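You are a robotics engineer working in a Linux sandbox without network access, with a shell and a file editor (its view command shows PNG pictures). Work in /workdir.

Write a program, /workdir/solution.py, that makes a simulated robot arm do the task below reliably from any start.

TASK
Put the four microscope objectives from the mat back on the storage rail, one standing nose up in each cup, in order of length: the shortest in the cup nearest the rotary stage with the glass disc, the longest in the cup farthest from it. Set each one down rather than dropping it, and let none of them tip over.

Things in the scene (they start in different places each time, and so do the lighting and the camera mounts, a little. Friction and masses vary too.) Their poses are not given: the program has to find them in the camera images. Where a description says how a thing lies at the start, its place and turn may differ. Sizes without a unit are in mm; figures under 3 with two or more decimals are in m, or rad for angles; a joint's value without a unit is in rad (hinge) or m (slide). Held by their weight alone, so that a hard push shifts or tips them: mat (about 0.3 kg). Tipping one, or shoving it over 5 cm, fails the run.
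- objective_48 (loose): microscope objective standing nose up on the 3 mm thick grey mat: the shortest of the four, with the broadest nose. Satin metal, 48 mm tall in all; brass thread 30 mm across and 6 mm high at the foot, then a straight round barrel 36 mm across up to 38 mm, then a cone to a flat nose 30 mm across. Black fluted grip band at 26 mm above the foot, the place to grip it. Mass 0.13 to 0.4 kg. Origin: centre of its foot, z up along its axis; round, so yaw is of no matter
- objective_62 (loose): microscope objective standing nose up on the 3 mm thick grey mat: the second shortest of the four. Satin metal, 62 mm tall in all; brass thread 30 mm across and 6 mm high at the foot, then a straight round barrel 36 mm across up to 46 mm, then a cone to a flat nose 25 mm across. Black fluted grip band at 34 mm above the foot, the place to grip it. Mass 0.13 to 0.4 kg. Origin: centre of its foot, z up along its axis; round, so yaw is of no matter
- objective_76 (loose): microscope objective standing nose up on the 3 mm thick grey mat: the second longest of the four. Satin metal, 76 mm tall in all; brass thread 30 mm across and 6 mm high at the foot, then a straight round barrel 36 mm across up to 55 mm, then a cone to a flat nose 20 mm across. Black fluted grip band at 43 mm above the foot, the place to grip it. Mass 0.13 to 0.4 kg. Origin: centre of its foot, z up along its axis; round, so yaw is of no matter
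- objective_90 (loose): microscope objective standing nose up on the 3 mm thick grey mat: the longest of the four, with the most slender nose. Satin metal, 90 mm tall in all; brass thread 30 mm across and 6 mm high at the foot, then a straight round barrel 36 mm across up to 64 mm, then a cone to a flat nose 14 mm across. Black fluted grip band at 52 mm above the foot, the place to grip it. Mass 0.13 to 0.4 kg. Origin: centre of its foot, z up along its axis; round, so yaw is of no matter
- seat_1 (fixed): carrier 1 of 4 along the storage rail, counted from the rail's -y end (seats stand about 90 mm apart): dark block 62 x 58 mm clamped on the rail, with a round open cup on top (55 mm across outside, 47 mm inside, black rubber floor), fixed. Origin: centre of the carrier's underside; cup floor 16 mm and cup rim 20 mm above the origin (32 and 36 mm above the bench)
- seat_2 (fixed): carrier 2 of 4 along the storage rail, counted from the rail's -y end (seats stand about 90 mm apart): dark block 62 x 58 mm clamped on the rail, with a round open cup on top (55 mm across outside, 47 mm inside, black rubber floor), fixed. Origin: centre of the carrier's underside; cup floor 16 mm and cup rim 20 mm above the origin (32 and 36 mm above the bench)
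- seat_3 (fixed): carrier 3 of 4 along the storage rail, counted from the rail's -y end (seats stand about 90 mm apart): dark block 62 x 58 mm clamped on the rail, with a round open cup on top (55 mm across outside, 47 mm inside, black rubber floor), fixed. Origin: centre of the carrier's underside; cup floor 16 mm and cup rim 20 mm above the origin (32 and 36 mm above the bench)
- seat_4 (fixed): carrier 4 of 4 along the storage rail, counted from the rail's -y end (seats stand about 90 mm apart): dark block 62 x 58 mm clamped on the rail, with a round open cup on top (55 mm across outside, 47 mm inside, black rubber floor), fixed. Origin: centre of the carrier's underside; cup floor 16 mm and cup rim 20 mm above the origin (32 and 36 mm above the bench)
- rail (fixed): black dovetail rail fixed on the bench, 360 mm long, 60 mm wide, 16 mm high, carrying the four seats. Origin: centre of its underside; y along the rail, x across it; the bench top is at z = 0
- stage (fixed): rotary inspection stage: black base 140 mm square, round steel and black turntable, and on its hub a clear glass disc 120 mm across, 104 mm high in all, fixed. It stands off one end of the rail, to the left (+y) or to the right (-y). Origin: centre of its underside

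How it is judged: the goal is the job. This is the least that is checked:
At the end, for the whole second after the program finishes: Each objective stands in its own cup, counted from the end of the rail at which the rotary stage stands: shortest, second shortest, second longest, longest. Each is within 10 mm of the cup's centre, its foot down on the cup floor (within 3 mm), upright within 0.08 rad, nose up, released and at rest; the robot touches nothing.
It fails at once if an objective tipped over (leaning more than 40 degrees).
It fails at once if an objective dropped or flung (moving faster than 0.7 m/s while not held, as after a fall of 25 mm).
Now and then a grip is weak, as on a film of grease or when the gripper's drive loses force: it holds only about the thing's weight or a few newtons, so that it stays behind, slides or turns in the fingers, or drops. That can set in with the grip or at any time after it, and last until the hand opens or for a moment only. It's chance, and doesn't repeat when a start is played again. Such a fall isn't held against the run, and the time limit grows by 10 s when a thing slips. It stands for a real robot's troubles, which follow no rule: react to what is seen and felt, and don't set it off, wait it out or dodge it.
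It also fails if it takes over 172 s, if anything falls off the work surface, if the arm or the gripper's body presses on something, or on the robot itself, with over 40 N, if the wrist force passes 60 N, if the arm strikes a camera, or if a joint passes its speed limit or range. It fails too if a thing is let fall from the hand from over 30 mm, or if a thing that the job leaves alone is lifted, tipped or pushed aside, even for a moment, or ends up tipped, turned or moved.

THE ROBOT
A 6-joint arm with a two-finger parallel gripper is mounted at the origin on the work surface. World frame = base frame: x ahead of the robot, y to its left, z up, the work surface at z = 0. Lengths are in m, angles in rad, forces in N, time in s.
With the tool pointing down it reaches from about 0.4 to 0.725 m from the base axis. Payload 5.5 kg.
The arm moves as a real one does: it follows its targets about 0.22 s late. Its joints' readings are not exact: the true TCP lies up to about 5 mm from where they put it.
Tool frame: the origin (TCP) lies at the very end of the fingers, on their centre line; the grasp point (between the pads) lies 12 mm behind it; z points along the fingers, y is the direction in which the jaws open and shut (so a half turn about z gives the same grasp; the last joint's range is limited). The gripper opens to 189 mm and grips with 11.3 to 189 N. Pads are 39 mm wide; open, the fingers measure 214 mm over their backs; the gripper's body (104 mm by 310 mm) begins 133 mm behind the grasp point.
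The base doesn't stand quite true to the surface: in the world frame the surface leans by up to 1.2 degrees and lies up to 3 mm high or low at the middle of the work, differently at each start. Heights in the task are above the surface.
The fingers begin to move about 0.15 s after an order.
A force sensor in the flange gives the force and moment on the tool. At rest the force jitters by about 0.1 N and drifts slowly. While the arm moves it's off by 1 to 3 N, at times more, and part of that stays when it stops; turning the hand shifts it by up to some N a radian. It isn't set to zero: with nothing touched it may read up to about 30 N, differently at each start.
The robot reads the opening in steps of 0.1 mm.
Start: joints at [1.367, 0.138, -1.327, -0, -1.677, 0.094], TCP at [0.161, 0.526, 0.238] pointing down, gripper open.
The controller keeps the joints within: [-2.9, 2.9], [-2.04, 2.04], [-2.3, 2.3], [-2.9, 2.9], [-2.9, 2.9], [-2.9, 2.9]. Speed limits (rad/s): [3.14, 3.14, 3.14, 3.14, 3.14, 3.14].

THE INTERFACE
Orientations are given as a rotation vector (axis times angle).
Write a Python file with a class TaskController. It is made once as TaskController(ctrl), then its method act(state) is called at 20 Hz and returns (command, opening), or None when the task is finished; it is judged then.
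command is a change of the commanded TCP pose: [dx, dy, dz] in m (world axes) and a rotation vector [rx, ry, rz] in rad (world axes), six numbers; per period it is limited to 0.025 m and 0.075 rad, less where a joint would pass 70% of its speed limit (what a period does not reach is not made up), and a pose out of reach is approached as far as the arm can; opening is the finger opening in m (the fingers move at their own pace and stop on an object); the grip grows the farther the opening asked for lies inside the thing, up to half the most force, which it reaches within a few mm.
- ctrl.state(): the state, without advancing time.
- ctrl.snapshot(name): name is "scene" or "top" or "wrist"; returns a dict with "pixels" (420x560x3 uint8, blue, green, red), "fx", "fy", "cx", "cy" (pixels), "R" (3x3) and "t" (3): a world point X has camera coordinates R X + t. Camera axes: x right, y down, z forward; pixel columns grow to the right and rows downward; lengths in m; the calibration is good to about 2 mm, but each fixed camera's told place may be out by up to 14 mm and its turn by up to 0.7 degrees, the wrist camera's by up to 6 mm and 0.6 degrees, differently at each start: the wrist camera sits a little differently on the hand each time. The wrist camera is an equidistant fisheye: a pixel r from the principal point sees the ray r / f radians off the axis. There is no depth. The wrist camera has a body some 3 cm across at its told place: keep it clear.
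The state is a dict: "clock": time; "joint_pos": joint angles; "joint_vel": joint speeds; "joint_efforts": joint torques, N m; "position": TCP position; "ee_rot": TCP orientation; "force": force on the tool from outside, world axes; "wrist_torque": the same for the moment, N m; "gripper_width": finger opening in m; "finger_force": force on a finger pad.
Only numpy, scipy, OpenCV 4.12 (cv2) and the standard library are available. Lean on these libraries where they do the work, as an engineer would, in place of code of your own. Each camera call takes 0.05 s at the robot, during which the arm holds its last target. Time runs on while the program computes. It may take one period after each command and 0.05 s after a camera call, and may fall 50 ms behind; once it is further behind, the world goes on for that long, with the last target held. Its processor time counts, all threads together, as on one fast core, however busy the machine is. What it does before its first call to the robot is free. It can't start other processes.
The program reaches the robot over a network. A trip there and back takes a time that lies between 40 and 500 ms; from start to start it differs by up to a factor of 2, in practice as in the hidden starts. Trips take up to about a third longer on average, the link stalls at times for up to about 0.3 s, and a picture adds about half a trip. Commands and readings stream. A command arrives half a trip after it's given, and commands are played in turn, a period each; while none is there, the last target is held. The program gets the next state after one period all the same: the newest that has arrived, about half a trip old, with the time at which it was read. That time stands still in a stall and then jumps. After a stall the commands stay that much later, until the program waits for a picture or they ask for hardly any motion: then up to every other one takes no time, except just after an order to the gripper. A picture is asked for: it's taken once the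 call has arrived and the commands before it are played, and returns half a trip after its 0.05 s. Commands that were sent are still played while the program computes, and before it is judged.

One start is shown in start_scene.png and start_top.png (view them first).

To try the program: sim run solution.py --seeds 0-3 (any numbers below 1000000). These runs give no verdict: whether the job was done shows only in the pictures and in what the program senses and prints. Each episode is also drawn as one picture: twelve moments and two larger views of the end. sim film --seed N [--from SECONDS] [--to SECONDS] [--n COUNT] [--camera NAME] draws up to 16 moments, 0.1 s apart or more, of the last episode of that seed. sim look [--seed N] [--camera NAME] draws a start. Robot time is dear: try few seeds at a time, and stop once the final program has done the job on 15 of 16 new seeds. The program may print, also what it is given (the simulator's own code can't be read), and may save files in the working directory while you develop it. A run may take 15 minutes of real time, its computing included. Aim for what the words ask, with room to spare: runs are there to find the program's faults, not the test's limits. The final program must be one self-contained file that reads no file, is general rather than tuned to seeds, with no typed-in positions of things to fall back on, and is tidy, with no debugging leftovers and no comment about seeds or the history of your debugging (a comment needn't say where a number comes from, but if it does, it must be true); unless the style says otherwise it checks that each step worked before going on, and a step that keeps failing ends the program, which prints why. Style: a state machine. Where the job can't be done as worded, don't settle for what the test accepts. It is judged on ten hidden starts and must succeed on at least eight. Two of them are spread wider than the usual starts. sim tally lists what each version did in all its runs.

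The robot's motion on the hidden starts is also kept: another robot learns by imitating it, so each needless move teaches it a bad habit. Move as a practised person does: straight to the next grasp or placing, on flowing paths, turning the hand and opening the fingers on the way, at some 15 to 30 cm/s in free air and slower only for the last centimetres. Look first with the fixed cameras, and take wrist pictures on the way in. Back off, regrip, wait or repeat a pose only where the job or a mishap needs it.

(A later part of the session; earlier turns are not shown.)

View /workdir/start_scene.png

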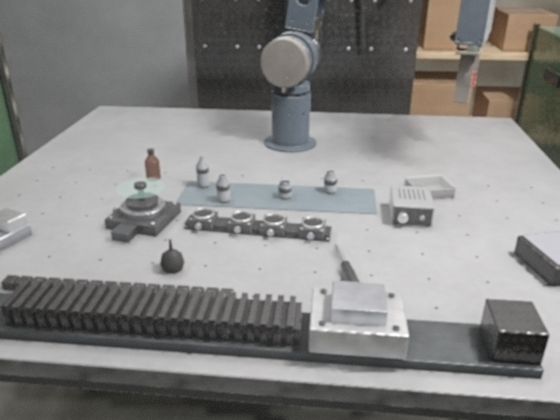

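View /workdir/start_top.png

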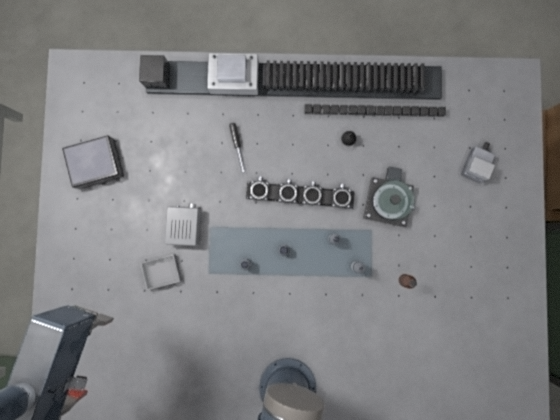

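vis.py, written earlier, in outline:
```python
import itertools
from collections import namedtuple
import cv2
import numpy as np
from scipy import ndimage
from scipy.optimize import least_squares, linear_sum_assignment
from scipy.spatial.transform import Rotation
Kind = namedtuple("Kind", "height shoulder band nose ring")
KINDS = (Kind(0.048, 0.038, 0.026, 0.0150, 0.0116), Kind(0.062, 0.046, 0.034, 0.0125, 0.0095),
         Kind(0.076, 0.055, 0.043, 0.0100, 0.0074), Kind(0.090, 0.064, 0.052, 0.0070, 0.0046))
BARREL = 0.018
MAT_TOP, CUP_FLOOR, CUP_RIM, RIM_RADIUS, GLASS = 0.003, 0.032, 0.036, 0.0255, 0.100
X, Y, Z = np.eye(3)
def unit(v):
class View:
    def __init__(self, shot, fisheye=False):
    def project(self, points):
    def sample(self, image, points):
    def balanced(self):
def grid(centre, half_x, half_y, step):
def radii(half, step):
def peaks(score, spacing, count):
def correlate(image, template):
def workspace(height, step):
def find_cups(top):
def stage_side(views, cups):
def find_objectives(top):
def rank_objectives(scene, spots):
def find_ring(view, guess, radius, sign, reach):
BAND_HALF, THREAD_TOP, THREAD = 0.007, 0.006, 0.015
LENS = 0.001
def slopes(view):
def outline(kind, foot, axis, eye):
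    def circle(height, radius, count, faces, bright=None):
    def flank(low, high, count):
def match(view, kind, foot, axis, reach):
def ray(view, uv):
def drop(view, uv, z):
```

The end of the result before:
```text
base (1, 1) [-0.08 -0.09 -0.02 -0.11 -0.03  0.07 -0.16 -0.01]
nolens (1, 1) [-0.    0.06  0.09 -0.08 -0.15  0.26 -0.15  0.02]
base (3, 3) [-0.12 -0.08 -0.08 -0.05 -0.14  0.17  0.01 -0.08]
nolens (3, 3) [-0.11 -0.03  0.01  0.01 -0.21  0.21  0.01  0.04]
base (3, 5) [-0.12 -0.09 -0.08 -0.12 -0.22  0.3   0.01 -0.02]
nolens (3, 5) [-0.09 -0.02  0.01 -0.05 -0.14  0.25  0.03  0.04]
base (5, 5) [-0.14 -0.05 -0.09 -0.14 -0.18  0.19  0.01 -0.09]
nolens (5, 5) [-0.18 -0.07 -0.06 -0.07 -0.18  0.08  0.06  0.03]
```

```bash
cd /workdir; cat > t6.py <<'E'
from vis import *
import pickle
np.set_printoptions(precision=1,suppress=True)
P,L=pickle.load(open('data/probe0.pkl','rb'))
n,p,st,_=P[6]; v=View(p,True); R=Rotation.from_rotvec(st['ee_rot']).as_matrix()
e=R.T@(v.eye-st['position'])+[.0025,-.0065+.003,.0007]
for q in [(655,448),(574,585),(400,715),(290,955),(1365,452),(1428,583),(1588,715),(1660,955),(1465,715)]:
  d=R.T@ray(v,np.array(q)/6+[90,160]-0.42); print(q,(e+d*(0.0195-e[0])/d[0])*1e3)
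# arm geometry
S=[s for s,_ in L]; q=np.array([s['joint_pos'] for s in S]); r=np.array([np.hypot(*s['position'][:2]) for s in S]); z=np.array([s['position'][2] for s in S])
a=q[:,1];b=q[:,1]-q[:,2]
A=np.c_[np.ones(len(a)),np.sin(a),np.sin(b),np.cos(b)];np.set_printoptions(precision=4)
print(np.linalg.lstsq(A,r,rcond=None)[:2],np.linalg.lstsq(np.c_[np.ones(len(a)),np.cos(a),np.cos(b),np.sin(b)],z,rcond=None)[:2])
E
python3 t6.py
```

```text
(655, 448) [ 19.5 -46.8  -6.1]
(574, 585) [ 19.5 -46.2 -52.1]
(400, 715) [ 19.5 -55.6 -84.7]
(290, 955) [  19.5  -51.2 -126.3]
(1365, 452) [19.5 46.1 -7.2]
(1428, 583) [ 19.5  47.2 -50.6]
(1588, 715) [ 19.5  57.4 -83.1]
(1660, 955) [  19.5   53.6 -123.9]
(1465, 715) [ 19.5  45.6 -82.4]
(array([-0.0858,  0.373 ,  0.5885, -0.0014]), array([0.0002])) (array([-0.1796,  0.3717,  0.4991, -0.003 ]), array([0.]))
```

```bash
cd /workdir; cat > solution.py <<'E'
"""Put four microscope objectives into the cups of the storage rail, shortest next to the rotary stage.

The fixed cameras give the layout. Wrist pictures taken on the way in refine it: the finger pads,
the cup rims and the objectives seen in them feed one least-squares map, which also solves for the
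wrist camera's mount and the lean of the bench. TaskController is the state machine that does the job.
"""
import itertools
from collections import deque, namedtuple

import cv2
import numpy as np
from scipy import ndimage
from scipy.optimize import least_squares, linear_sum_assignment
from scipy.spatial.transform import Rotation

cv2.setNumThreads(1)
X, Y, Z = np.eye(3)

# The things (m). An objective: heights of its top, shoulder and grip band, radii of its nose and lens ring.
Kind = namedtuple("Kind", "height shoulder band nose ring")
KINDS = (Kind(0.048, 0.038, 0.026, 0.0150, 0.0116), Kind(0.062, 0.046, 0.034, 0.0125, 0.0095),
         Kind(0.076, 0.055, 0.043, 0.0100, 0.0074), Kind(0.090, 0.064, 0.052, 0.0070, 0.0046))
BARREL, BAND_HALF, THREAD_TOP, RING_HALF = 0.018, 0.007, 0.006, 0.001
MAT_TOP, CUP_FLOOR, CUP_RIM, RIM_RADIUS, SEAT_RADIUS = 0.003, 0.032, 0.036, 0.0255, 0.045
STAGE_TOP, STAGE_RADIUS = 0.104, 0.075

# The hand (m). PAD_BOX is the red pad in the tool frame, with y counted from the jaw's face.
GRASP_DEPTH, FINGER_HALF_WIDTH, FINGER_THICKNESS = 0.012, 0.0195, 0.013
PAD_BOX = ((-0.0175, 0.0175), (0.0004, 0.0031), (-0.048, -0.0037))
OPEN, GRIP = 0.056, 0.033

# Motion (m, rad, s, N).
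PERIOD, SPEED, ACCELERATION, TURN_RATE = 0.05, 0.28, 0.8, 1.0
CREEP_SPEED, TOUCH_FORCE, CRASH_FORCE = 0.008, 3.0, 25.0
TIME_LIMIT, MAX_TRIES = 165.0, 4

GOOD_MATCH, GOOD_RIM = 0.2, 0.45


class Failure(Exception):
    """The job cannot go on."""


def unit(v):
    return v / np.linalg.norm(v, axis=-1, keepdims=True)


def pointing_down(yaw):
    return Rotation.from_euler("xz", [np.pi, yaw])


# ---------------------------------------------------------------- pictures

class View:
    """A picture from a fixed camera."""

    def __init__(self, shot):
        self.pixels = shot["pixels"]
        grey = cv2.cvtColor(self.pixels.astype(np.float32), cv2.COLOR_BGR2GRAY)
        self.shade = np.log(cv2.GaussianBlur(grey, (0, 0), 0.5) + 15)
        self.focal = np.array([shot["fx"], shot["fy"]])
        self.centre = np.array([shot["cx"], shot["cy"]])
        self.R = np.array(shot["R"])
        self.eye = -self.R.T @ shot["t"]

    def project(self, points):
        p = (points - self.eye) @ self.R.T
        return p[..., :2] / p[..., 2:] * self.focal + self.centre

    def sample(self, image, points):
        uv = self.project(points).astype(np.float32)
        return cv2.remap(image, uv, None, cv2.INTER_LINEAR, borderMode=cv2.BORDER_REPLICATE)

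    def colours(self, points):
        """Blue, green and red at the points, relative to the colour of the bench."""
        colour = self.sample(self.pixels.astype(np.float32), points)
        return cv2.split(colour / np.median(colour[::4, ::4], axis=(0, 1)).astype(np.float32))


class WristView(View):
    """A fisheye picture, with the pose of the hand at the moment it was taken."""

    def __init__(self, shot, mount, width):
        super().__init__(shot)
        self.hand_R = self.R.T @ mount.told_R.T
        self.hand_p = self.eye - self.hand_R @ mount.told_p
        self.width = width
        self.remount(mount)
        gx, gy = (cv2.Sobel(self.shade, cv2.CV_32F, *d, scale=1 / 8) for d in ((1, 0), (0, 1)))
        size = np.sqrt(gx * gx + gy * gy + 0.03 ** 2)
        self.slopes = gx / size, gy / size

    def remount(self, mount):
        self.R = (self.hand_R @ mount.R).T
        self.eye = self.hand_p + self.hand_R @ mount.p

    def project(self, points):
        p = (points - self.eye) @ self.R.T
        r = np.hypot(p[..., :1], p[..., 1:2]) + 1e-9
        return p[..., :2] * (np.arctan2(r, p[..., 2:]) / r) * self.focal + self.centre

    def shifted(self, point, shift, normal=Z):
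        """The point moved within the plane with this normal so that its image moves by shift pixels."""
        q = (self.project(point) + shift - self.centre) / self.focal
        ray = np.r_[unit(q) * np.tan(np.linalg.norm(q)), 1] @ self.R
        return self.eye + ray * ((point - self.eye) @ normal) / (ray @ normal)

    def sees(self, points):
        """Which points are inside the picture and not behind the hand."""
        uv = self.project(points)
        seen = np.all((uv > 3) & (uv < np.array(self.shade.shape[::-1]) - 4), axis=-1)
        eye, p = (self.eye - self.hand_p) @ self.hand_R, (points - self.hand_p) @ self.hand_R
        for z in np.linspace(0, -0.145, 12):
            x, y, _ = np.abs(eye + (p - eye) * (z - eye[2]) / (p[:, 2:] - eye[2])).T
            y = y - self.width / 2
            back = np.interp(-z, [0.05, 0.085, 0.11, 0.12], [0.014, 0.024, 0.024, 0.12])
            covered = (x < 0.056) if z < -0.14 else (x < 0.023) & (y > -0.001) & (y < back)
            seen &= ~(covered & (p[:, 2] > z))
        return seen


def grid(centre, half_x, half_y, step):
    nx, ny = round(half_x / step), round(half_y / step)
    return centre + step * (np.arange(-nx, nx + 1)[:, None, None] * X + np.arange(-ny, ny + 1)[:, None] * Y)


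def workspace(height, step):
    """A level grid over the part of the bench in front of the robot."""
    return grid(np.array([0.55, 0.0, height]), 0.28, 0.66, step)


def peaks(score, spacing, count):
    rows, cols = np.nonzero(score == cv2.dilate(score, np.ones((2 * spacing + 1,) * 2)))
    best = np.argsort(-score[rows, cols])[:count]
    return rows[best], cols[best]


def rim_scores(view, points, step, blur):
    """Likeness to a bright cup rim at the inner points of a grid; returns those points as well."""
    r = np.linalg.norm(grid(np.zeros(3), 0.028, 0.028, step), axis=2)
    template = np.exp(-0.5 * ((r - RIM_RADIUS) / blur) ** 2).astype(np.float32)
    m = len(r) // 2
    return cv2.matchTemplate(view.sample(view.shade, points), template, cv2.TM_CCOEFF_NORMED), points[m:-m, m:-m]


def find_cups(top):
    """The four cups in order of y: the best four rims that form a row."""
    score, points = rim_scores(top, workspace(CUP_RIM, 0.002), 0.002, 0.0035)
    at = peaks(score, 12, 10)
    spots, quality = points[at][:, :2], score[at]
    best, cups = 4 * 0.55, None
    for four in map(list, itertools.combinations(range(len(spots)), 4)):
        row = spots[four][np.argsort(spots[four, 1])]
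        gaps = np.linalg.norm(np.diff(row, axis=0), axis=1)
        along = unit(row[3] - row[0])
        bend = np.abs((row - row[0]) @ [along[1], -along[0]]).max()
        if bend < 0.008 and gaps.min() > 0.055 and gaps.max() < 0.13 and quality[four].sum() > best:
            best, cups = quality[four].sum(), row
    if cups is None:
        raise Failure("no row of four cups in the top picture")
    return cups


def find_stage(views, cups):
    """The greenish glass disc beyond either end of the row of cups."""
    points = workspace(STAGE_TOP, 0.005)
    green = 0
    for view in views:
        b, g, r = view.colours(points)
        green = green + cv2.blur(np.clip(g - np.maximum(r, b), -0.01, 0.08), (17, 17))
    along = (points[..., :2] - cups.mean(axis=0)) @ unit(cups[3] - cups[0])
    green[np.abs(along) < 0.18] = 0
    if green.max() < 0.008:
        raise Failure("no glass disc off either end of the rail")
    return points[peaks(green, 1, 1)][0, :2]


def find_objectives(top):
    """The four grey spots on the bluish mat, and the mat's outline."""
    points = workspace(MAT_TOP, 0.002)
    b, _, r = (cv2.GaussianBlur(c, (0, 0), 1.5) for c in top.colours(points))
    blue = (b - r) / (b + r + 0.1)
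    level = cv2.blur(blue, (150, 50)).max()
    labels, count = ndimage.label(ndimage.binary_opening(blue > level / 2, iterations=2))
    if count == 0:
        raise Failure("no mat in the top picture")
    mat = (labels == np.argmax(np.bincount(labels.ravel())[1:]) + 1).astype(np.uint8)
    box = np.int32(np.round(cv2.boxPoints(cv2.minAreaRect(cv2.findNonZero(mat)))))
    inside = cv2.erode(cv2.fillConvexPoly(0 * mat, box, 1), np.ones((7, 7)))
    grey = (cv2.morphologyEx(blue, cv2.MORPH_CLOSE, np.ones((31, 31))) - blue) * inside / level
    score = cv2.GaussianBlur(grey, (0, 0), 4)
    at = peaks(score, 13, 4)
    if score[at].min() < 0.15:
        raise Failure("fewer than four objectives on the mat")
    spots = points[at] + (top.eye - points[at]) * 0.045 / top.eye[2]
    return spots[:, :2], np.float32(points[0, 0, :2] + 0.002 * box[:, ::-1])


def rank_objectives(scene, spots):
    """A first guess at which objective is which, from the heights of the black bands seen from the side."""
    shade = cv2.blur(scene.shade, (7, 1))
    dark = np.minimum(np.roll(shade, 4, axis=0), np.roll(shade, -4, axis=0)) - shade
    dark = np.sqrt(cv2.GaussianBlur(cv2.dilate(np.maximum(dark, 0), np.ones((1, 3))), (0, 0), 0.7))
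    fronts = spots + BARREL * unit(scene.eye[:2] - spots)
    maps = np.array([[cv2.getRectSubPix(dark, (41, 41), scene.project(np.r_[front, MAT_TOP + kind.band]).tolist())
                      for kind in KINDS] for front in fronts])
    return max(itertools.permutations(range(4)), key=lambda order: maps[range(4), order].sum(axis=0).max())


def measure_pads(view):
    """Pairs of a pad's centre in the tool frame and the point, at the same depth, where it appears."""
    red = cv2.GaussianBlur(view.pixels[..., 2].astype(np.float32) - view.pixels[..., 1], (0, 0), 0.6)
    mask = (red > 0.5 * cv2.dilate(cv2.GaussianBlur(red, (0, 0), 0.7), np.ones((7, 7)))) & (red > 14)
    blobs, _ = cv2.findContours(mask.astype(np.uint8), cv2.RETR_EXTERNAL, cv2.CHAIN_APPROX_SIMPLE)

    def centroid_and_area(points):
        m = cv2.moments(cv2.convexHull(np.float32(points)))
        return np.array([m["m10"], m["m01"]]) / max(m["m00"], 1), m["m00"]

    for side in (-1, 1):
        corners = (np.array(list(itertools.product(*PAD_BOX))) + Y * view.width / 2) * [1, side, 1]
        in_world = view.hand_p + corners @ view.hand_R.T
        expected, area = centroid_and_area(view.project(in_world))
        for found, size in map(centroid_and_area, blobs):
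            if np.linalg.norm(found - expected) < 20 and 0.7 < size / area < 1.2:
                yield corners.mean(axis=0), view.shifted(in_world.mean(axis=0), found - expected, view.hand_R[:, 2])


def measure_rim(view, guess, reach):
    """Centre of the cup rim near guess, its depth taken from its apparent size; None if it is not seen well."""
    angle = np.linspace(0, 2 * np.pi, 48, endpoint=False)
    spokes = np.c_[np.cos(angle), np.sin(angle), 0 * angle]
    if view.sees(guess + RIM_RADIUS * spokes).mean() < 0.6:
        return None
    score, points = rim_scores(view, grid(guess, reach + 0.028, reach + 0.028, 0.001), 0.001, 0.002)
    centre = points[peaks(score, 1, 1)][0]
    offsets = np.arange(-30, 31) * 0.0002
    profile = view.sample(view.shade, centre + spokes[:, None] * (RIM_RADIUS + offsets)[:, None])
    ring, inner, outer = profile[:, 15:-15], profile[:, :-30], profile[:, 30:]
    where = offsets[15:-15][(2 * ring - inner - outer).argmax(axis=1)]
    strength = np.clip((ring - np.maximum(inner, outer)).max(axis=1) / 0.25, 0, 1)
    weight = strength = strength * view.sees(centre + RIM_RADIUS * spokes)
    design = np.c_[spokes[:, :2], np.ones(len(angle))]
    for _ in range(4):
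        fit = np.linalg.lstsq(design * weight[:, None], where * weight, rcond=None)[0]
        weight = strength / (1 + ((design @ fit - where) / 0.0012) ** 2)
    if weight.mean() < GOOD_RIM:
        return None
    return view.eye + (centre + np.r_[fit[:2], 0] - view.eye) * RIM_RADIUS / (RIM_RADIUS + fit[2])


def outline(kind, foot, axis, eye):
    """Edges of an objective seen from eye. A row: point, tangent, direction to the brighter side (0 if unknown)."""
    sight = eye - foot
    front = unit(sight - (sight @ axis) * axis)
    side = np.cross(axis, front)
    edges = []

    def circle(height, radius, count, faces, bright=(0, 0)):
        a = (np.arange(count) + 0.5) * 2 * np.pi / count
        out = np.outer(np.cos(a), front) + np.outer(np.sin(a), side)
        tangent = np.outer(np.cos(a), side) - np.outer(np.sin(a), front)
        points = foot + height * axis + radius * out
        seen = np.any([((o * out + u * axis) * unit(eye - points)).sum(axis=1) > 0.05 for o, u in faces], axis=0)
        edges.append(np.hstack([points, tangent, bright[0] * out + bright[1] * axis])[seen])

    def flanks(low, high, count):
        slope = (low[1] - high[1]) / (high[0] - low[0])
        cos = (low[1] - slope * (sight @ axis - low[0])) / (sight @ front)
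        for sign in (-1, 1) if abs(cos) < 0.9 else ():
            out = cos * front + sign * np.sqrt(1 - cos * cos) * side
            a, b = (foot + height * axis + radius * out for height, radius in (low, high))
            edges.append(np.c_[np.linspace(a, b, count + 2)[1:-1], np.tile(np.r_[unit(b - a), 0, 0, 0], (count, 1))])

    outward, inward, up, down = (1, 0), (-1, 0), (0, 1), (0, -1)
    cone = (1, (BARREL - kind.nose) / (kind.height - kind.shoulder))
    circle(kind.band + BAND_HALF, BARREL, 28, [outward], up)
    circle(kind.band - BAND_HALF, BARREL, 28, [outward], down)
    circle(THREAD_TOP, BARREL, 28, [outward, down])
    circle(kind.shoulder, BARREL, 36, [cone])
    circle(kind.height, kind.ring + RING_HALF, 32, [up], outward)
    circle(kind.height, kind.ring - RING_HALF, 32, [up], inward)
    flanks((THREAD_TOP, BARREL), (kind.shoulder, BARREL), 8)
    flanks((kind.shoulder, BARREL), (kind.height, kind.nose), 3)
    return np.vstack(edges)


def match(view, kind, foot, axis, reach, normal=Z):
    """Slide an objective's outline over the picture, up to reach pixels. Returns the best score and foot."""
    edges = outline(kind, foot, axis, view.eye)
    seen = view.sees(edges[:, :3])
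    if seen.mean() < 0.7:
        return 0.0, foot
    points, tangents, bright = np.hsplit(edges[seen], 3)
    uv = view.project(points)
    across = unit(view.project(points + 1e-4 * tangents) - uv)[:, ::-1] * [1, -1]
    polarity = np.sign(((view.project(points + 1e-4 * bright) - uv) * across).sum(axis=1))
    size = (2 * reach + 3,) * 2
    score = np.zeros(size, np.float32)
    for pixel, (nx, ny), sign in zip(uv.tolist(), across.tolist(), polarity.tolist()):
        gx, gy = (cv2.getRectSubPix(g, size, pixel) for g in view.slopes)
        step = gx * nx + gy * ny
        score += (np.maximum(step * sign, 0) if sign else np.abs(step)) - np.abs(gx * ny - gy * nx)
    _, best, _, (col, row) = cv2.minMaxLoc(score[1:-1, 1:-1])
    before, after = np.array([score[row + 1, col:col + 3:2], score[row:row + 3:2, col + 1]]).T
    shift = np.array([col, row]) - reach + np.clip((after - before) / (2 * (2 * best - before - after) + 1e-6), -1, 1)
    return best / len(uv), view.shifted(foot + kind.shoulder * axis, shift, normal) - kind.shoulder * axis


# ---------------------------------------------------------------- the map

class Mount:
    """Pose of the wrist camera in the tool frame: as told, and as estimated."""

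    def __init__(self, shot, state):
        hand = Rotation.from_rotvec(state["ee_rot"]).as_matrix()
        camera = np.array(shot["R"]).T
        self.R = self.told_R = hand.T @ camera
        self.p = self.told_p = hand.T @ (-camera @ shot["t"] - state["position"])


class Mark:
    """A place on the bench: where the fixed cameras put it, and where the map puts it."""

    def __init__(self, xy):
        self.rough = np.array(xy)
        self.xy = np.array(xy)
        self.sightings = 0


class Map:
    """Least-squares estimate of the wrist camera's mount, the bench plane and the marks, from wrist sightings."""

    PRIOR = np.r_[[0.004] * 3, [0.007] * 3, 0.004, 0.015, 0.015]

    def __init__(self, mount, marks):
        self.mount, self.marks = mount, list(marks)
        self.middle = np.mean([mark.xy for mark in marks], axis=0)
        self.errors = np.zeros(9)  # shift and turn of the camera; height and slopes of the bench
        self.sightings = []

    def at(self, xy, height):
        """The world point this high above the bench."""
        return np.r_[xy, height + self.errors[6] + (xy - self.middle) @ self.errors[7:]]

    def add_pads(self, view):
        for centre, point in measure_pads(view):
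            self.sightings.append((-1, 0, np.eye(3), -centre, view.R @ (point - view.eye), 0))

    def add(self, view, mark, height, point, depth_weight=0.0):
        """The spot this high above the mark was seen at point; depth_weight is 1 / (its error in depth)."""
        if mark not in self.marks:
            self.marks.append(mark)
        if not mark.sightings:
            mark.xy = point[:2].copy()
        mark.sightings += 1
        in_camera = view.R @ (point - view.eye)
        self.sightings.append((self.marks.index(mark), height, view.hand_R, view.hand_p, in_camera, depth_weight))

    def solve(self):
        if not self.sightings:
            return
        index, height, hand_R, hand_p, seen, depth_weight = map(np.array, zip(*self.sightings))
        rough = np.array([mark.rough for mark in self.marks])
        rays, depths = unit(seen), np.linalg.norm(seen, axis=1)

        def mounted(errors):
            return self.mount.told_R @ cv2.Rodrigues(errors[3:6])[0], self.mount.told_p + errors[:3]

        def residuals(v):
            xy = v[9:].reshape(-1, 2)
            points = np.c_[xy[index], height + v[6] + (xy[index] - self.middle) @ v[7:9]] * (index >= 0)[:, None]
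            R, p = mounted(v)
            q = (np.einsum("nji,nj->ni", hand_R, points - hand_p) - p) @ R
            misfit = np.r_[(unit(q) - rays).ravel() / 0.002, (np.linalg.norm(q, axis=1) - depths) * depth_weight]
            return np.r_[misfit / (1 + misfit ** 2 / 4) ** 0.25, v[:9] / self.PRIOR, (xy - rough).ravel() / 0.05]

        start = np.r_[self.errors, np.ravel([mark.xy for mark in self.marks])]
        v = least_squares(residuals, start, method="lm", x_scale=0.005, xtol=1e-4, ftol=1e-3).x
        self.errors = v[:9]
        self.mount.R, self.mount.p = mounted(v)
        for mark, xy in zip(self.marks, v[9:].reshape(-1, 2)):
            mark.xy = xy


class Objective:
    def __init__(self, xy, rank):
        self.mark, self.level = Mark(xy), MAT_TOP
        self.rank = rank
        self.votes = 0.03 * np.eye(4)[rank]
        self.known = self.placed = False
        self.tries = 0

    @property
    def kind(self):
        return KINDS[self.rank]


# ---------------------------------------------------------------- paths

def rounded(corners, radii):
    """Points 1 mm apart along a polyline whose corners are rounded over up to the given lengths."""
    corners = np.array(corners)
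    legs = np.diff(corners, axis=0)
    lengths = np.linalg.norm(legs, axis=1) + 1e-9
    room = lengths / 2
    room[[0, -1]] = lengths[[0, -1]]
    t = np.linspace(0, 1, 40)[:, None]
    points = [corners[:1]]
    for i, (before, after) in enumerate(radii):
        back = legs[i] / lengths[i] * min(before, room[i])
        ahead = legs[i + 1] / lengths[i + 1] * min(after, room[i + 1])
        points.append(corners[i + 1] - (1 - t) ** 2 * back + t ** 2 * ahead)
    points = np.vstack(points + [corners[-1:]])
    s = np.r_[0, np.cumsum(np.linalg.norm(np.diff(points, axis=0), axis=1))]
    even = np.linspace(0, s[-1], max(int(s[-1] / 0.001), 2) + 1)
    return np.column_stack([np.interp(even, s, c) for c in points.T])


def turn_progress(path):
    """Share of the hand's turn done at each point: it turns while it travels sideways."""
    way = np.diff(path, axis=0)
    u = np.r_[0, np.cumsum(np.linalg.norm(way * [1, 1, 0.05], axis=1) + 1e-9)]
    u /= u[-1]
    return u * u * (3 - 2 * u)


def schedule(path, turn, gentle_end):
    """Index into the path for each period, keeping to the limits of speed, turn rate and acceleration."""
    step = max(np.linalg.norm(path[1] - path[0]), 1e-6)
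    bend = np.linalg.norm(np.gradient(np.gradient(path, axis=0), axis=0), axis=1) / step ** 2
    speed = np.minimum(SPEED, np.sqrt(1.5 * ACCELERATION / (bend + 1e-6)))
    speed = np.minimum(speed, TURN_RATE * step / (np.gradient(turn) + 1e-9))
    s = step * np.arange(len(path))
    if gentle_end:
        speed = np.minimum(speed, 0.025 + 5 * s[::-1])
    speed[[0, -1]] = 0
    gain = 2 * ACCELERATION * s
    square = np.minimum.accumulate(speed ** 2 - gain) + gain
    square = np.minimum.accumulate((square + gain)[::-1])[::-1] - gain
    speed = np.sqrt(np.maximum(square, 0))
    time = np.r_[0, np.cumsum(2 * step / (speed[:-1] + speed[1:] + 1e-9))]
    periods = int(np.ceil(time[-1] / PERIOD))
    return np.interp(np.linspace(0, time[-1], periods + 1)[1:], time, np.arange(len(path)))


def finger_gaps(tcp, yaws, width, obstacles):
    """Level gap between the fingers and each obstacle (rows of x, y, top, radius), for each pose."""
    d = obstacles[:, :2] - tcp[:, None, :2]
    cos, sin = np.cos(yaws)[:, None], np.sin(yaws)[:, None]
    x, y = np.abs(d[..., 0] * cos + d[..., 1] * sin), np.abs(d[..., 1] * cos - d[..., 0] * sin)
    outside_x = np.maximum(x - FINGER_HALF_WIDTH, 0)
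    outside_y = np.maximum(np.abs(y - (width + FINGER_THICKNESS) / 2) - FINGER_THICKNESS / 2, 0)
    return np.hypot(outside_x, outside_y) - obstacles[:, 3]


# ---------------------------------------------------------------- the job

class GripLost(Exception):
    """The objective is no longer between the fingers."""


class TaskController:
    """Each state is a generator that yields one command per period and returns the next state."""

    def __init__(self, ctrl):
        self.ctrl = ctrl
        self.state = ctrl.state()
        self.position = np.array(self.state["position"])
        self.rotation = Rotation.from_rotvec(self.state["ee_rot"])
        self.opening = self.state["gripper_width"]
        self.forces = deque([np.array(self.state["force"])], maxlen=12)
        self.holding = False
        self.machine = self.run()

    def act(self, state):
        self.state = state
        self.forces.append(np.array(state["force"]))
        return next(self.machine, None)

    def run(self):
        step = self.look
        try:
            while step:
                if self.state["clock"] > TIME_LIMIT:
                    raise Failure("out of time")
                try:
                    step = yield from step()
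                except GripLost:
                    step = self.search
            print("Done: the four objectives stand in their cups.")
        except Failure as why:
            print(f"Stopped in state '{step.__name__}': {why}.")

    # ---- states

    def look(self):
        """Read the layout from the fixed cameras and find the wrist camera's mount from the finger pads."""
        top, scene = (View(self.ctrl.snapshot(name)) for name in ("top", "scene"))
        shot = self.ctrl.snapshot("wrist")
        cups = find_cups(top)
        self.stage = find_stage([top, scene], cups)
        if np.linalg.norm(cups[3] - self.stage) < np.linalg.norm(cups[0] - self.stage):
            cups = cups[::-1]
        spots, self.mat = find_objectives(top)
        self.cups = [Mark(xy) for xy in cups]
        self.objectives = [Objective(xy, rank) for xy, rank in zip(spots, rank_objectives(scene, spots))]
        self.map = Map(Mount(shot, self.state), self.cups + [o.mark for o in self.objectives])
        self.map.add_pads(WristView(shot, self.map.mount, self.opening))
        self.map.solve()
        yield from ()
        return self.survey

    def survey(self):
        """Swing in towards the first objective and take a wrist picture of mat and rail on the way."""
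        self.job = self.next_job()
        goal = self.job.mark.xy
        stop = np.r_[goal + 0.11 * unit(self.position[:2] - goal), 0.17]
        stop[:2] *= max(1, 0.43 / np.linalg.norm(stop[:2]))
        via = (self.position + stop) / 2
        via[:2] *= max(1, 0.47 / np.linalg.norm(via[:2]))
        self.opening = OPEN
        path = rounded([self.position, via, stop], [(1, 1)])
        yield from self.follow(path, pointing_down(0.5 * self.free_yaw(goal, self.job)))
        self.observe()
        if not self.job.mark.sightings or self.cost(self.plan(first=self.job)) > self.cost(self.plan()) + 0.3:
            self.job = self.next_job()
        return self.approach

    def approach(self):
        """Bring the open hand over the objective, and measure and identify it from there."""
        job = self.job
        job.tries += 1
        if job.tries > MAX_TRIES:
            raise Failure(f"could not move the {job.kind.height * 1000:.0f} mm objective in {MAX_TRIES} tries")
        height = job.kind.height if job.mark.sightings else KINDS[-1].height
        hover = self.map.at(job.mark.xy, job.level + height + 0.025)
        yield from self.travel(hover, self.free_yaw(job.mark.xy, job))
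        if job not in self.observe():
            return self.search
        job.known = True
        return self.grasp

    def grasp(self):
        """Come down around the objective and close on its grip band."""
        job = self.job
        foot = self.map.at(job.mark.xy, job.level)
        yield from self.descend(foot + (job.kind.band - GRASP_DEPTH) * Z)
        self.tip_height = job.kind.band - GRASP_DEPTH
        for self.opening in np.linspace(OPEN, GRIP, 7)[1:]:
            yield self.command()
        gripped = yield from self.wait(self.gripping, 2.0)
        if not gripped:
            raise GripLost
        self.holding = True
        return self.carry

    def carry(self):
        """Lift the objective and bring it over its cup."""
        cup = self.cups[self.job.rank]
        hover = self.map.at(cup.xy, CUP_RIM + 0.022 + self.tip_height)
        rise = self.job.kind.height - self.tip_height
        yield from self.travel(hover, self.free_yaw(cup.xy, self.job), rise)
        return self.place

    def place(self):
        """See where the cup is and how the objective sits in the hand, then lower it until it touches."""
        self.observe()
        foot, axis, doubt = self.seat_in_hand()
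        rotation = Rotation.align_vectors([Z], [self.rotation.apply(axis)])[0] * self.rotation
        goal = self.map.at(self.cups[self.job.rank].xy, CUP_FLOOR) - rotation.apply(foot)
        yield from self.descend(goal + doubt * Z, rotation)
        yield from self.touch_down(goal[2] - doubt - 0.001)
        return self.release

    def release(self):
        job = self.job
        self.holding = False
        for self.opening in np.linspace(GRIP, OPEN, 5)[1:]:
            yield self.command()
        opened = yield from self.wait(lambda: self.state["gripper_width"] > 2 * BARREL + 0.006, 2.0)
        if not opened:
            raise Failure("the fingers do not open")
        job.mark, job.level, job.placed = Mark(self.cups[job.rank].xy), CUP_FLOOR, True
        self.job = self.next_job()
        return self.approach if self.job else self.inspect

    def inspect(self):
        """Draw back from the rail and see that every objective stands in its cup."""
        middle = np.mean([cup.xy for cup in self.cups], axis=0)
        stop = np.r_[(middle + self.position[:2]) / 2 - [0.09, 0], 0.17]
        yield from self.travel(stop, 0.0)
        view = self.wrist_view()
        for o in self.objectives:
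            centre = self.map.at(self.cups[o.rank].xy, CUP_FLOOR)
            score, foot = match(view, o.kind, centre, Z, 12)
            self.note("inspect", o.rank, score, (foot - centre) * 1e3)
        return None

    def search(self):
        raise Failure("lost")
        yield

    # ---- seeing

    def note(self, *a):
        pass

    def wrist_view(self):
        return WristView(self.ctrl.snapshot("wrist"), self.map.mount, self.state["gripper_width"])

    def observe(self):
        """Take a wrist picture and update the map. Returns the waiting objectives that were seen."""
        self.view = view = self.wrist_view()
        first = not any(cup.sightings for cup in self.cups)
        if first and not self.holding:
            self.map.add_pads(view)
        for cup in self.cups:
            centre = measure_rim(view, self.map.at(cup.xy, CUP_RIM), 0.008 if cup.sightings else 0.038)
            if centre is not None:
                whole = view.sees(centre + RIM_RADIUS * np.array([X, Y, -X, -Y])).all()
                self.map.add(view, cup, CUP_RIM, centre, 1 / 0.003 if whole else 0.0)
        self.shift_unseen()
        waiting = [o for o in self.objectives if not o.placed and not (self.holding and o is self.job)]
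        matches = {o: self.match_kinds(o) for o in waiting}
        doubtful = [o for o in self.objectives if not o.known]
        ranks = [o.rank for o in doubtful]
        if doubtful:
            for o, i in zip(doubtful, linear_sum_assignment([-o.votes[ranks] for o in doubtful])[1]):
                o.rank = ranks[i]
        seen = []
        for o, found in matches.items():
            score, foot = found.get(o.rank, (0, None))
            self.note("obj", o.rank, o is self.job, {k: round(f[0], 2) for k, f in found.items()}, o.votes,
                      None if foot is None else (foot[:2] - o.mark.xy) * 1e3)
            if score > GOOD_MATCH:
                self.map.add(view, o.mark, o.level + o.kind.shoulder, foot + o.kind.shoulder * Z)
                seen.append(o)
        self.map.solve()
        view.remount(self.map.mount)
        return seen

    def shift_unseen(self):
        """Correct the marks that only the top camera has seen by its error at the others."""
        marks = self.cups + [o.mark for o in self.objectives if not o.tries]
        errors = [mark.xy - mark.rough for mark in marks if mark.sightings]
        for mark in marks:
            if errors and not mark.sightings:
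                mark.xy = mark.rough + np.mean(errors, axis=0)

    def match_kinds(self, objective):
        """Match every kind that the objective may still be, and count the scores as votes."""
        ranks = [objective.rank] if objective.known else [o.rank for o in self.objectives if not o.known]
        foot = self.map.at(objective.mark.xy, objective.level)
        reach = 14 if objective.mark.sightings else 26
        found = {}
        for rank in ranks:
            found[rank] = match(self.view, KINDS[rank], foot, Z, reach)
            if np.linalg.norm(found[rank][1] - foot) > 0.008:
                found[rank] = match(self.view, KINDS[rank], found[rank][1], Z, 2)
        scores = np.array([score for score, _ in found.values()])
        if scores.min() > 0 and scores.max() > GOOD_MATCH:
            objective.votes[ranks] += scores - scores.max()
        return found

    def seat_in_hand(self):
        """Foot and axis of the held objective in the tool frame, and the doubt about its height."""
        view, kind = self.view, self.job.kind

        def fit(slide, lean, reach):
            axis = np.array([np.sin(lean), 0, -np.cos(lean)])
            foot = -GRASP_DEPTH * Z - (self.tip_height + GRASP_DEPTH + slide) * axis
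            score, found = match(view, kind, view.hand_p + view.hand_R @ foot, view.hand_R @ axis, reach,
                                 view.hand_R[:, 2])
            return score, (found - view.hand_p) @ view.hand_R, axis

        score, foot, axis = fit(0.0, 0.0, 4)
        self.note("held", score, foot * 1e3)
        return foot, axis, 0.003

    # ---- planning

    def plan(self, first=None):
        """The cheapest order in which to move the waiting objectives."""
        orders = itertools.permutations([o for o in self.objectives if not o.placed])
        return min((order for order in orders if first in (None, *order[:1])), key=self.cost)

    def next_job(self):
        return next(iter(self.plan()), None)

    def cost(self, order):
        """Length of the empty travel, plus a penalty for each objective that must be lifted over another."""
        where = {o: o.mark.xy for o in self.objectives}
        hand, total = self.position[:2], 0.0
        for job in order:
            start, end = where.pop(job), self.cups[job.rank].xy
            others = np.array(list(where.values())) - start
            share = np.clip(others @ (end - start) / ((end - start) @ (end - start) + 1e-9), 0, 1)
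            gaps = np.linalg.norm(others - np.outer(share, end - start), axis=1)
            total += np.linalg.norm(start - hand) + 0.3 * np.interp(gaps, [0.05, 0.07], [1, 0]).sum()
            hand = where[job] = end
        return total

    def obstacles(self, without=None):
        """Upright cylinders to keep clear of: rows of x, y, top and radius."""
        things = [(o.mark.xy, o.level + o.kind.height, BARREL) if o.mark.sightings or o.placed else
                  (o.mark.xy, o.level + KINDS[-1].height, BARREL + 0.01) for o in self.objectives if o is not without]
        return np.array([np.r_[self.map.at(xy, top), radius] for xy, top, radius in things])

    def fixtures(self):
        things = [(cup.xy, CUP_RIM, SEAT_RADIUS) for cup in self.cups] + [(self.stage, STAGE_TOP, STAGE_RADIUS)]
        return np.array([np.r_[self.map.at(xy, top), radius] for xy, top, radius in things])

    def yaw(self):
        side = self.rotation.apply(Y)
        return np.arctan2(side[0], -side[1])

    def free_yaw(self, xy, job):
        """A turn of the hand at xy that keeps the open fingers away from the neighbours, and turns little."""
        yaws = np.linspace(-np.pi / 2, np.pi / 2, 37)
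        gaps = finger_gaps(np.tile(xy, (len(yaws), 1)), yaws, OPEN, self.obstacles(job)).min(axis=1)
        return yaws[np.argmin(200 * np.maximum(0.02 - gaps, 0) + 0.5 * np.abs(yaws - self.yaw()) + 0.6 * np.abs(yaws))]

    # ---- moving

    def command(self, position=None, rotation=None):
        """One period's command, which brings the commanded pose to the given one."""
        if self.holding and not self.gripping():
            self.holding = False
            raise GripLost
        if np.linalg.norm(self.forces[-1] - self.forces[0]) > CRASH_FORCE:
            self.note("force", self.forces[-1] - self.forces[0])
        position = self.position if position is None else position
        rotation = self.rotation if rotation is None else rotation
        change = np.r_[position - self.position, (rotation * self.rotation.inv()).as_rotvec()]
        self.position, self.rotation = position, rotation
        return change, float(self.opening)

    def gripping(self):
        return abs(self.state["gripper_width"] - 2 * BARREL) < 0.002 and self.state["finger_force"] > 1.0

    def wait(self, done, seconds):
        for _ in range(round(seconds / PERIOD)):
            if done():
                return True
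            yield self.command()
        return False

    def follow(self, path, rotation, gentle_end=False):
        start = self.rotation
        turn = (rotation * start.inv()).as_rotvec()
        progress = turn_progress(path)
        table = np.c_[path, progress]
        for i in schedule(path, progress * np.linalg.norm(turn), gentle_end):
            *position, share = (np.interp(i, np.arange(len(path)), column) for column in table.T)
            yield self.command(np.array(position), Rotation.from_rotvec(share * turn) * start)

    def travel(self, goal, yaw, rise=0.0):
        """Move to goal on the lowest arch that clears everything, going straight up for rise first."""
        start = self.position
        things = np.vstack([self.obstacles(self.job if self.holding else None), self.fixtures()])
        hang = self.tip_height if self.holding else 0.0
        for height in max(start[2] + rise + 0.015, goal[2]) + np.arange(0, 0.2, 0.006):
            corners = [start, np.r_[start[:2], height], np.r_[goal[:2], max(height - 0.03, goal[2])], goal]
            path = rounded(corners, [(min(0.04, height - start[2] - rise), 0.05), (0.06, 0.04)])
            yaws = self.yaw() + (yaw - self.yaw()) * turn_progress(path)
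            gaps = finger_gaps(path, yaws, self.opening, things)
            near = gaps < np.clip(gaps[0] - 0.004, 0.004, 0.016)
            blocked = near & (path[:, 2:] < things[:, 2] + 0.012)
            near = np.linalg.norm(path[:, None, :2] - things[:, :2], axis=2) < things[:, 3] + BARREL + 0.015
            blocked |= self.holding & near & (path[:, 2:] - hang < things[:, 2] + 0.015)
            aside = np.minimum(*(np.linalg.norm((path - end)[:, :2], axis=1) for end in (start, goal))) > 0.003
            if not blocked[aside].any():
                break
        self.note("travel", start, goal, height, yaw)
        yield from self.follow(path, pointing_down(yaw))

    def descend(self, goal, rotation=None):
        """Come down on goal, making the sideways correction in the first part of the way."""
        above = np.r_[goal[:2], goal[2] + 0.65 * (self.position[2] - goal[2])]
        path = rounded([self.position, above, goal], [(0.02, 0.01)])
        yield from self.follow(path, self.rotation if rotation is None else rotation, gentle_end=True)

    def touch_down(self, lowest):
        """Creep down until the wrist feels the cup floor, then take back the commanded overshoot."""
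        def touching():
            recent = np.array(self.forces)[:, 2]
            return recent[-1] - np.median(recent[:8]) > TOUCH_FORCE

        while self.position[2] > lowest and not touching():
            yield self.command(self.position - CREEP_SPEED * PERIOD * Z)
        felt = yield from self.wait(touching, 0.8)
        self.note("touch", felt, (self.state["position"][2] - lowest - 0.004) * 1e3, (self.position[2] - lowest - 0.004) * 1e3)
        if felt:
            yield self.command(np.r_[self.position[:2], self.state["position"][2]])
        return felt
E
cat > devtail.py <<'E'


# ======== development wrapper
import pickle, time, os
np.set_printoptions(precision=3, suppress=True, linewidth=170)
_Base = TaskController
class _Ctrl:
    def __init__(s, c, o): s.c, s.o = c, o
    def state(s): return s.c.state()
    def snapshot(s, n):
        t = time.process_time(); p = s.c.snapshot(n); s.o.tsnap += time.process_time() - t
        s.o.pics.append((n, p, s.o.state, len(s.o.log))); return p
class TaskController(_Base):
    def __init__(s, c):
        s.pics, s.log, s.notes = [], [], []
        super().__init__(_Ctrl(c, s))
    def note(s, *a):
        s.notes.append("%.2f " % s.state['clock'] + " ".join(("%.3f" % x) if isinstance(x, float) else str(x) for x in a))
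    def act(s, st):
        t = time.process_time(); s.tsnap = 0; n = len(s.pics)
        try: r = super().act(st)
        except Exception:
            import traceback; print(traceback.format_exc()); r = None
        t = time.process_time() - t - s.tsnap
        if t > .05 or len(s.pics) > n: s.note('cpu', t, s.map.errors * 1e3 if hasattr(s, 'map') else '')
        s.log.append((st, r, s.position.copy(), s.holding))
        if r is None:
            f = 'data/run%03d' % len([x for x in os.listdir('data') if x.endswith('.txt')])
            pickle.dump((s.pics, s.log), open(f + '.pkl', 'wb')); open(f + '.txt', 'w').write("\n".join(s.notes) + "\n"); print(f)
        return r
E
cat > t7.py <<'E'
import pickle,time
from solution import *
np.set_printoptions(precision=3,suppress=True,linewidth=170)
for i in range(8):
  P,L=pickle.load(open(f'data/probe{i}.pkl','rb'))
  q=[p for p in P[:3]]+[p for p in P[3:] if p[0]=='wrist']
  class C:
    def state(s): return P[0][2]
    def snapshot(s,n): x=q.pop(0); T.state=x[2]; return x[1]
  T=TaskController(C()); t=time.process_time(); list(T.look()); print(i,time.process_time()-t,[o.rank for o in T.objectives],T.map.errors*1e3,len(T.map.sightings))
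  T.job=T.next_job()
  while q:
    t=time.process_time(); s=T.observe(); print('  %.3f'%(time.process_time()-t),len(s),[o.rank for o in T.objectives],[c.sightings for c in T.cups],T.map.errors*1e3)
E
python3 t7.py
```

```text
0 0.08241800399999999 [3, 2, 1, 0] [ 2.042 -2.526  1.396  1.796 -1.732  2.563  0.     0.     0.   ] 2
  0.098 4 [3, 2, 1, 0] [1, 1, 1, 1] [ 2.219 -4.077  1.034  2.541  3.107  1.687 -2.139  0.911 17.553]
  0.075 4 [3, 2, 1, 0] [2, 2, 2, 2] [ 1.767 -3.918  1.091  4.231  2.366  1.021  2.704 -9.688 27.641]
  0.031 0 [3, 2, 1, 0] [3, 3, 3, 3] [ 2.391 -4.027  1.404  1.292  2.866  1.466  3.235 -6.698 25.926]
  0.026 0 [3, 2, 1, 0] [4, 4, 3, 3] [ 1.965 -4.328  0.787  4.233  4.563  2.757  4.423 -3.697 25.786]
1 0.06904222300000007 [2, 0, 3, 1] [-2.374 -1.36   3.441 -0.54  -0.623  1.433  0.     0.     0.   ] 2
  0.099 2 [2, 1, 3, 0] [1, 1, 1, 1] [-2.574 -1.405  3.244  0.799 -0.814  0.536 -1.868 -3.035 -6.411]
  0.039 1 [2, 1, 3, 0] [2, 2, 2, 1] [ -4.283  -2.514   2.273   9.498   3.331  -1.429   3.266  -3.709 -12.718]
2 0.07319690599999995 [2, 0, 1, 3] [-1.388 -5.045  2.665 -0.111 -4.499 -2.207  0.     0.     0.   ] 2
  0.084 3 [2, 0, 1, 3] [1, 1, 1, 1] [-1.942 -4.753  2.212  0.196 -4.947 -1.707 -1.2   -1.312  0.879]
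  0.033 0 [2, 0, 1, 3] [2, 2, 2, 2] [-2.842 -4.303  1.607  5.37  -6.877 -2.994  1.653  1.714  4.463]
3 0.076969799 [3, 1, 2, 0] [ 3.713 -3.815 -2.264  1.801 -4.07  -3.059  0.     0.     0.   ] 2
  0.104 3 [3, 1, 2, 0] [1, 1, 1, 1] [  3.812  -3.804  -2.202   2.991  -4.526  -3.066  -0.777  -3.586 -10.44 ]
  0.046 1 [3, 1, 2, 0] [2, 2, 2, 2] [ 3.361 -2.752 -2.537  5.519 -8.615 -3.314 -0.129 -0.738 -3.621]
4 0.06418856899999992 [3, 2, 1, 0] [ 2.256  1.944 -3.768  0.352  2.079  5.143  0.     0.     0.   ] 2
  0.091 3 [3, 2, 1, 0] [1, 1, 1, 1] [ 2.332  1.241 -3.986  2.197  3.88   3.753 -2.529 -5.674 -2.702]
  0.042 0 [3, 2, 1, 0] [2, 2, 2, 2] [ 1.744  1.783 -4.449  6.239  1.395  0.812  0.374  2.221 10.048]
5 0.06273920799999999 [2, 3, 0, 1] [-0.774 -1.819  1.922  0.068 -1.066  2.194  0.     0.     0.   ] 2
  0.073 2 [2, 3, 0, 1] [1, 1, 1, 1] [-0.808 -2.48   1.798  0.625  1.844  1.325 -4.361 -4.791 10.52 ]
  0.041 1 [2, 3, 0, 1] [2, 2, 2, 2] [-1.556 -1.963  1.344  4.679 -0.452 -0.819 -1.899  2.579 15.692]
6 0.070215374 [3, 1, 2, 0] [ 3.051 -2.983 -1.238  1.672 -3.283 -3.163  0.     0.     0.   ] 2
  0.083 3 [3, 1, 2, 0] [1, 1, 1, 1] [ 3.262 -2.79  -1.349  2.016 -3.383 -3.714 -1.168 -0.404  6.158]
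  0.045 1 [3, 1, 2, 0] [2, 2, 2, 2] [ 2.169 -2.626 -2.129  7.882 -4.146 -4.811  1.646  3.583  8.095]
7 0.05715380399999992 [3, 2, 0, 1] [ 1.825  1.819 -0.687  1.009  2.162  4.482  0.     0.     0.   ] 2
  0.090 3 [3, 2, 0, 1] [1, 1, 1, 1] [ 2.006  1.634 -0.662  2.422  2.328  3.105 -1.858 -2.911 -3.641]
  0.054 1 [3, 2, 0, 1] [1, 2, 2, 2] [  0.86    2.023  -1.233   8.165   0.79    3.23    2.503 -10.661  -7.975]
```

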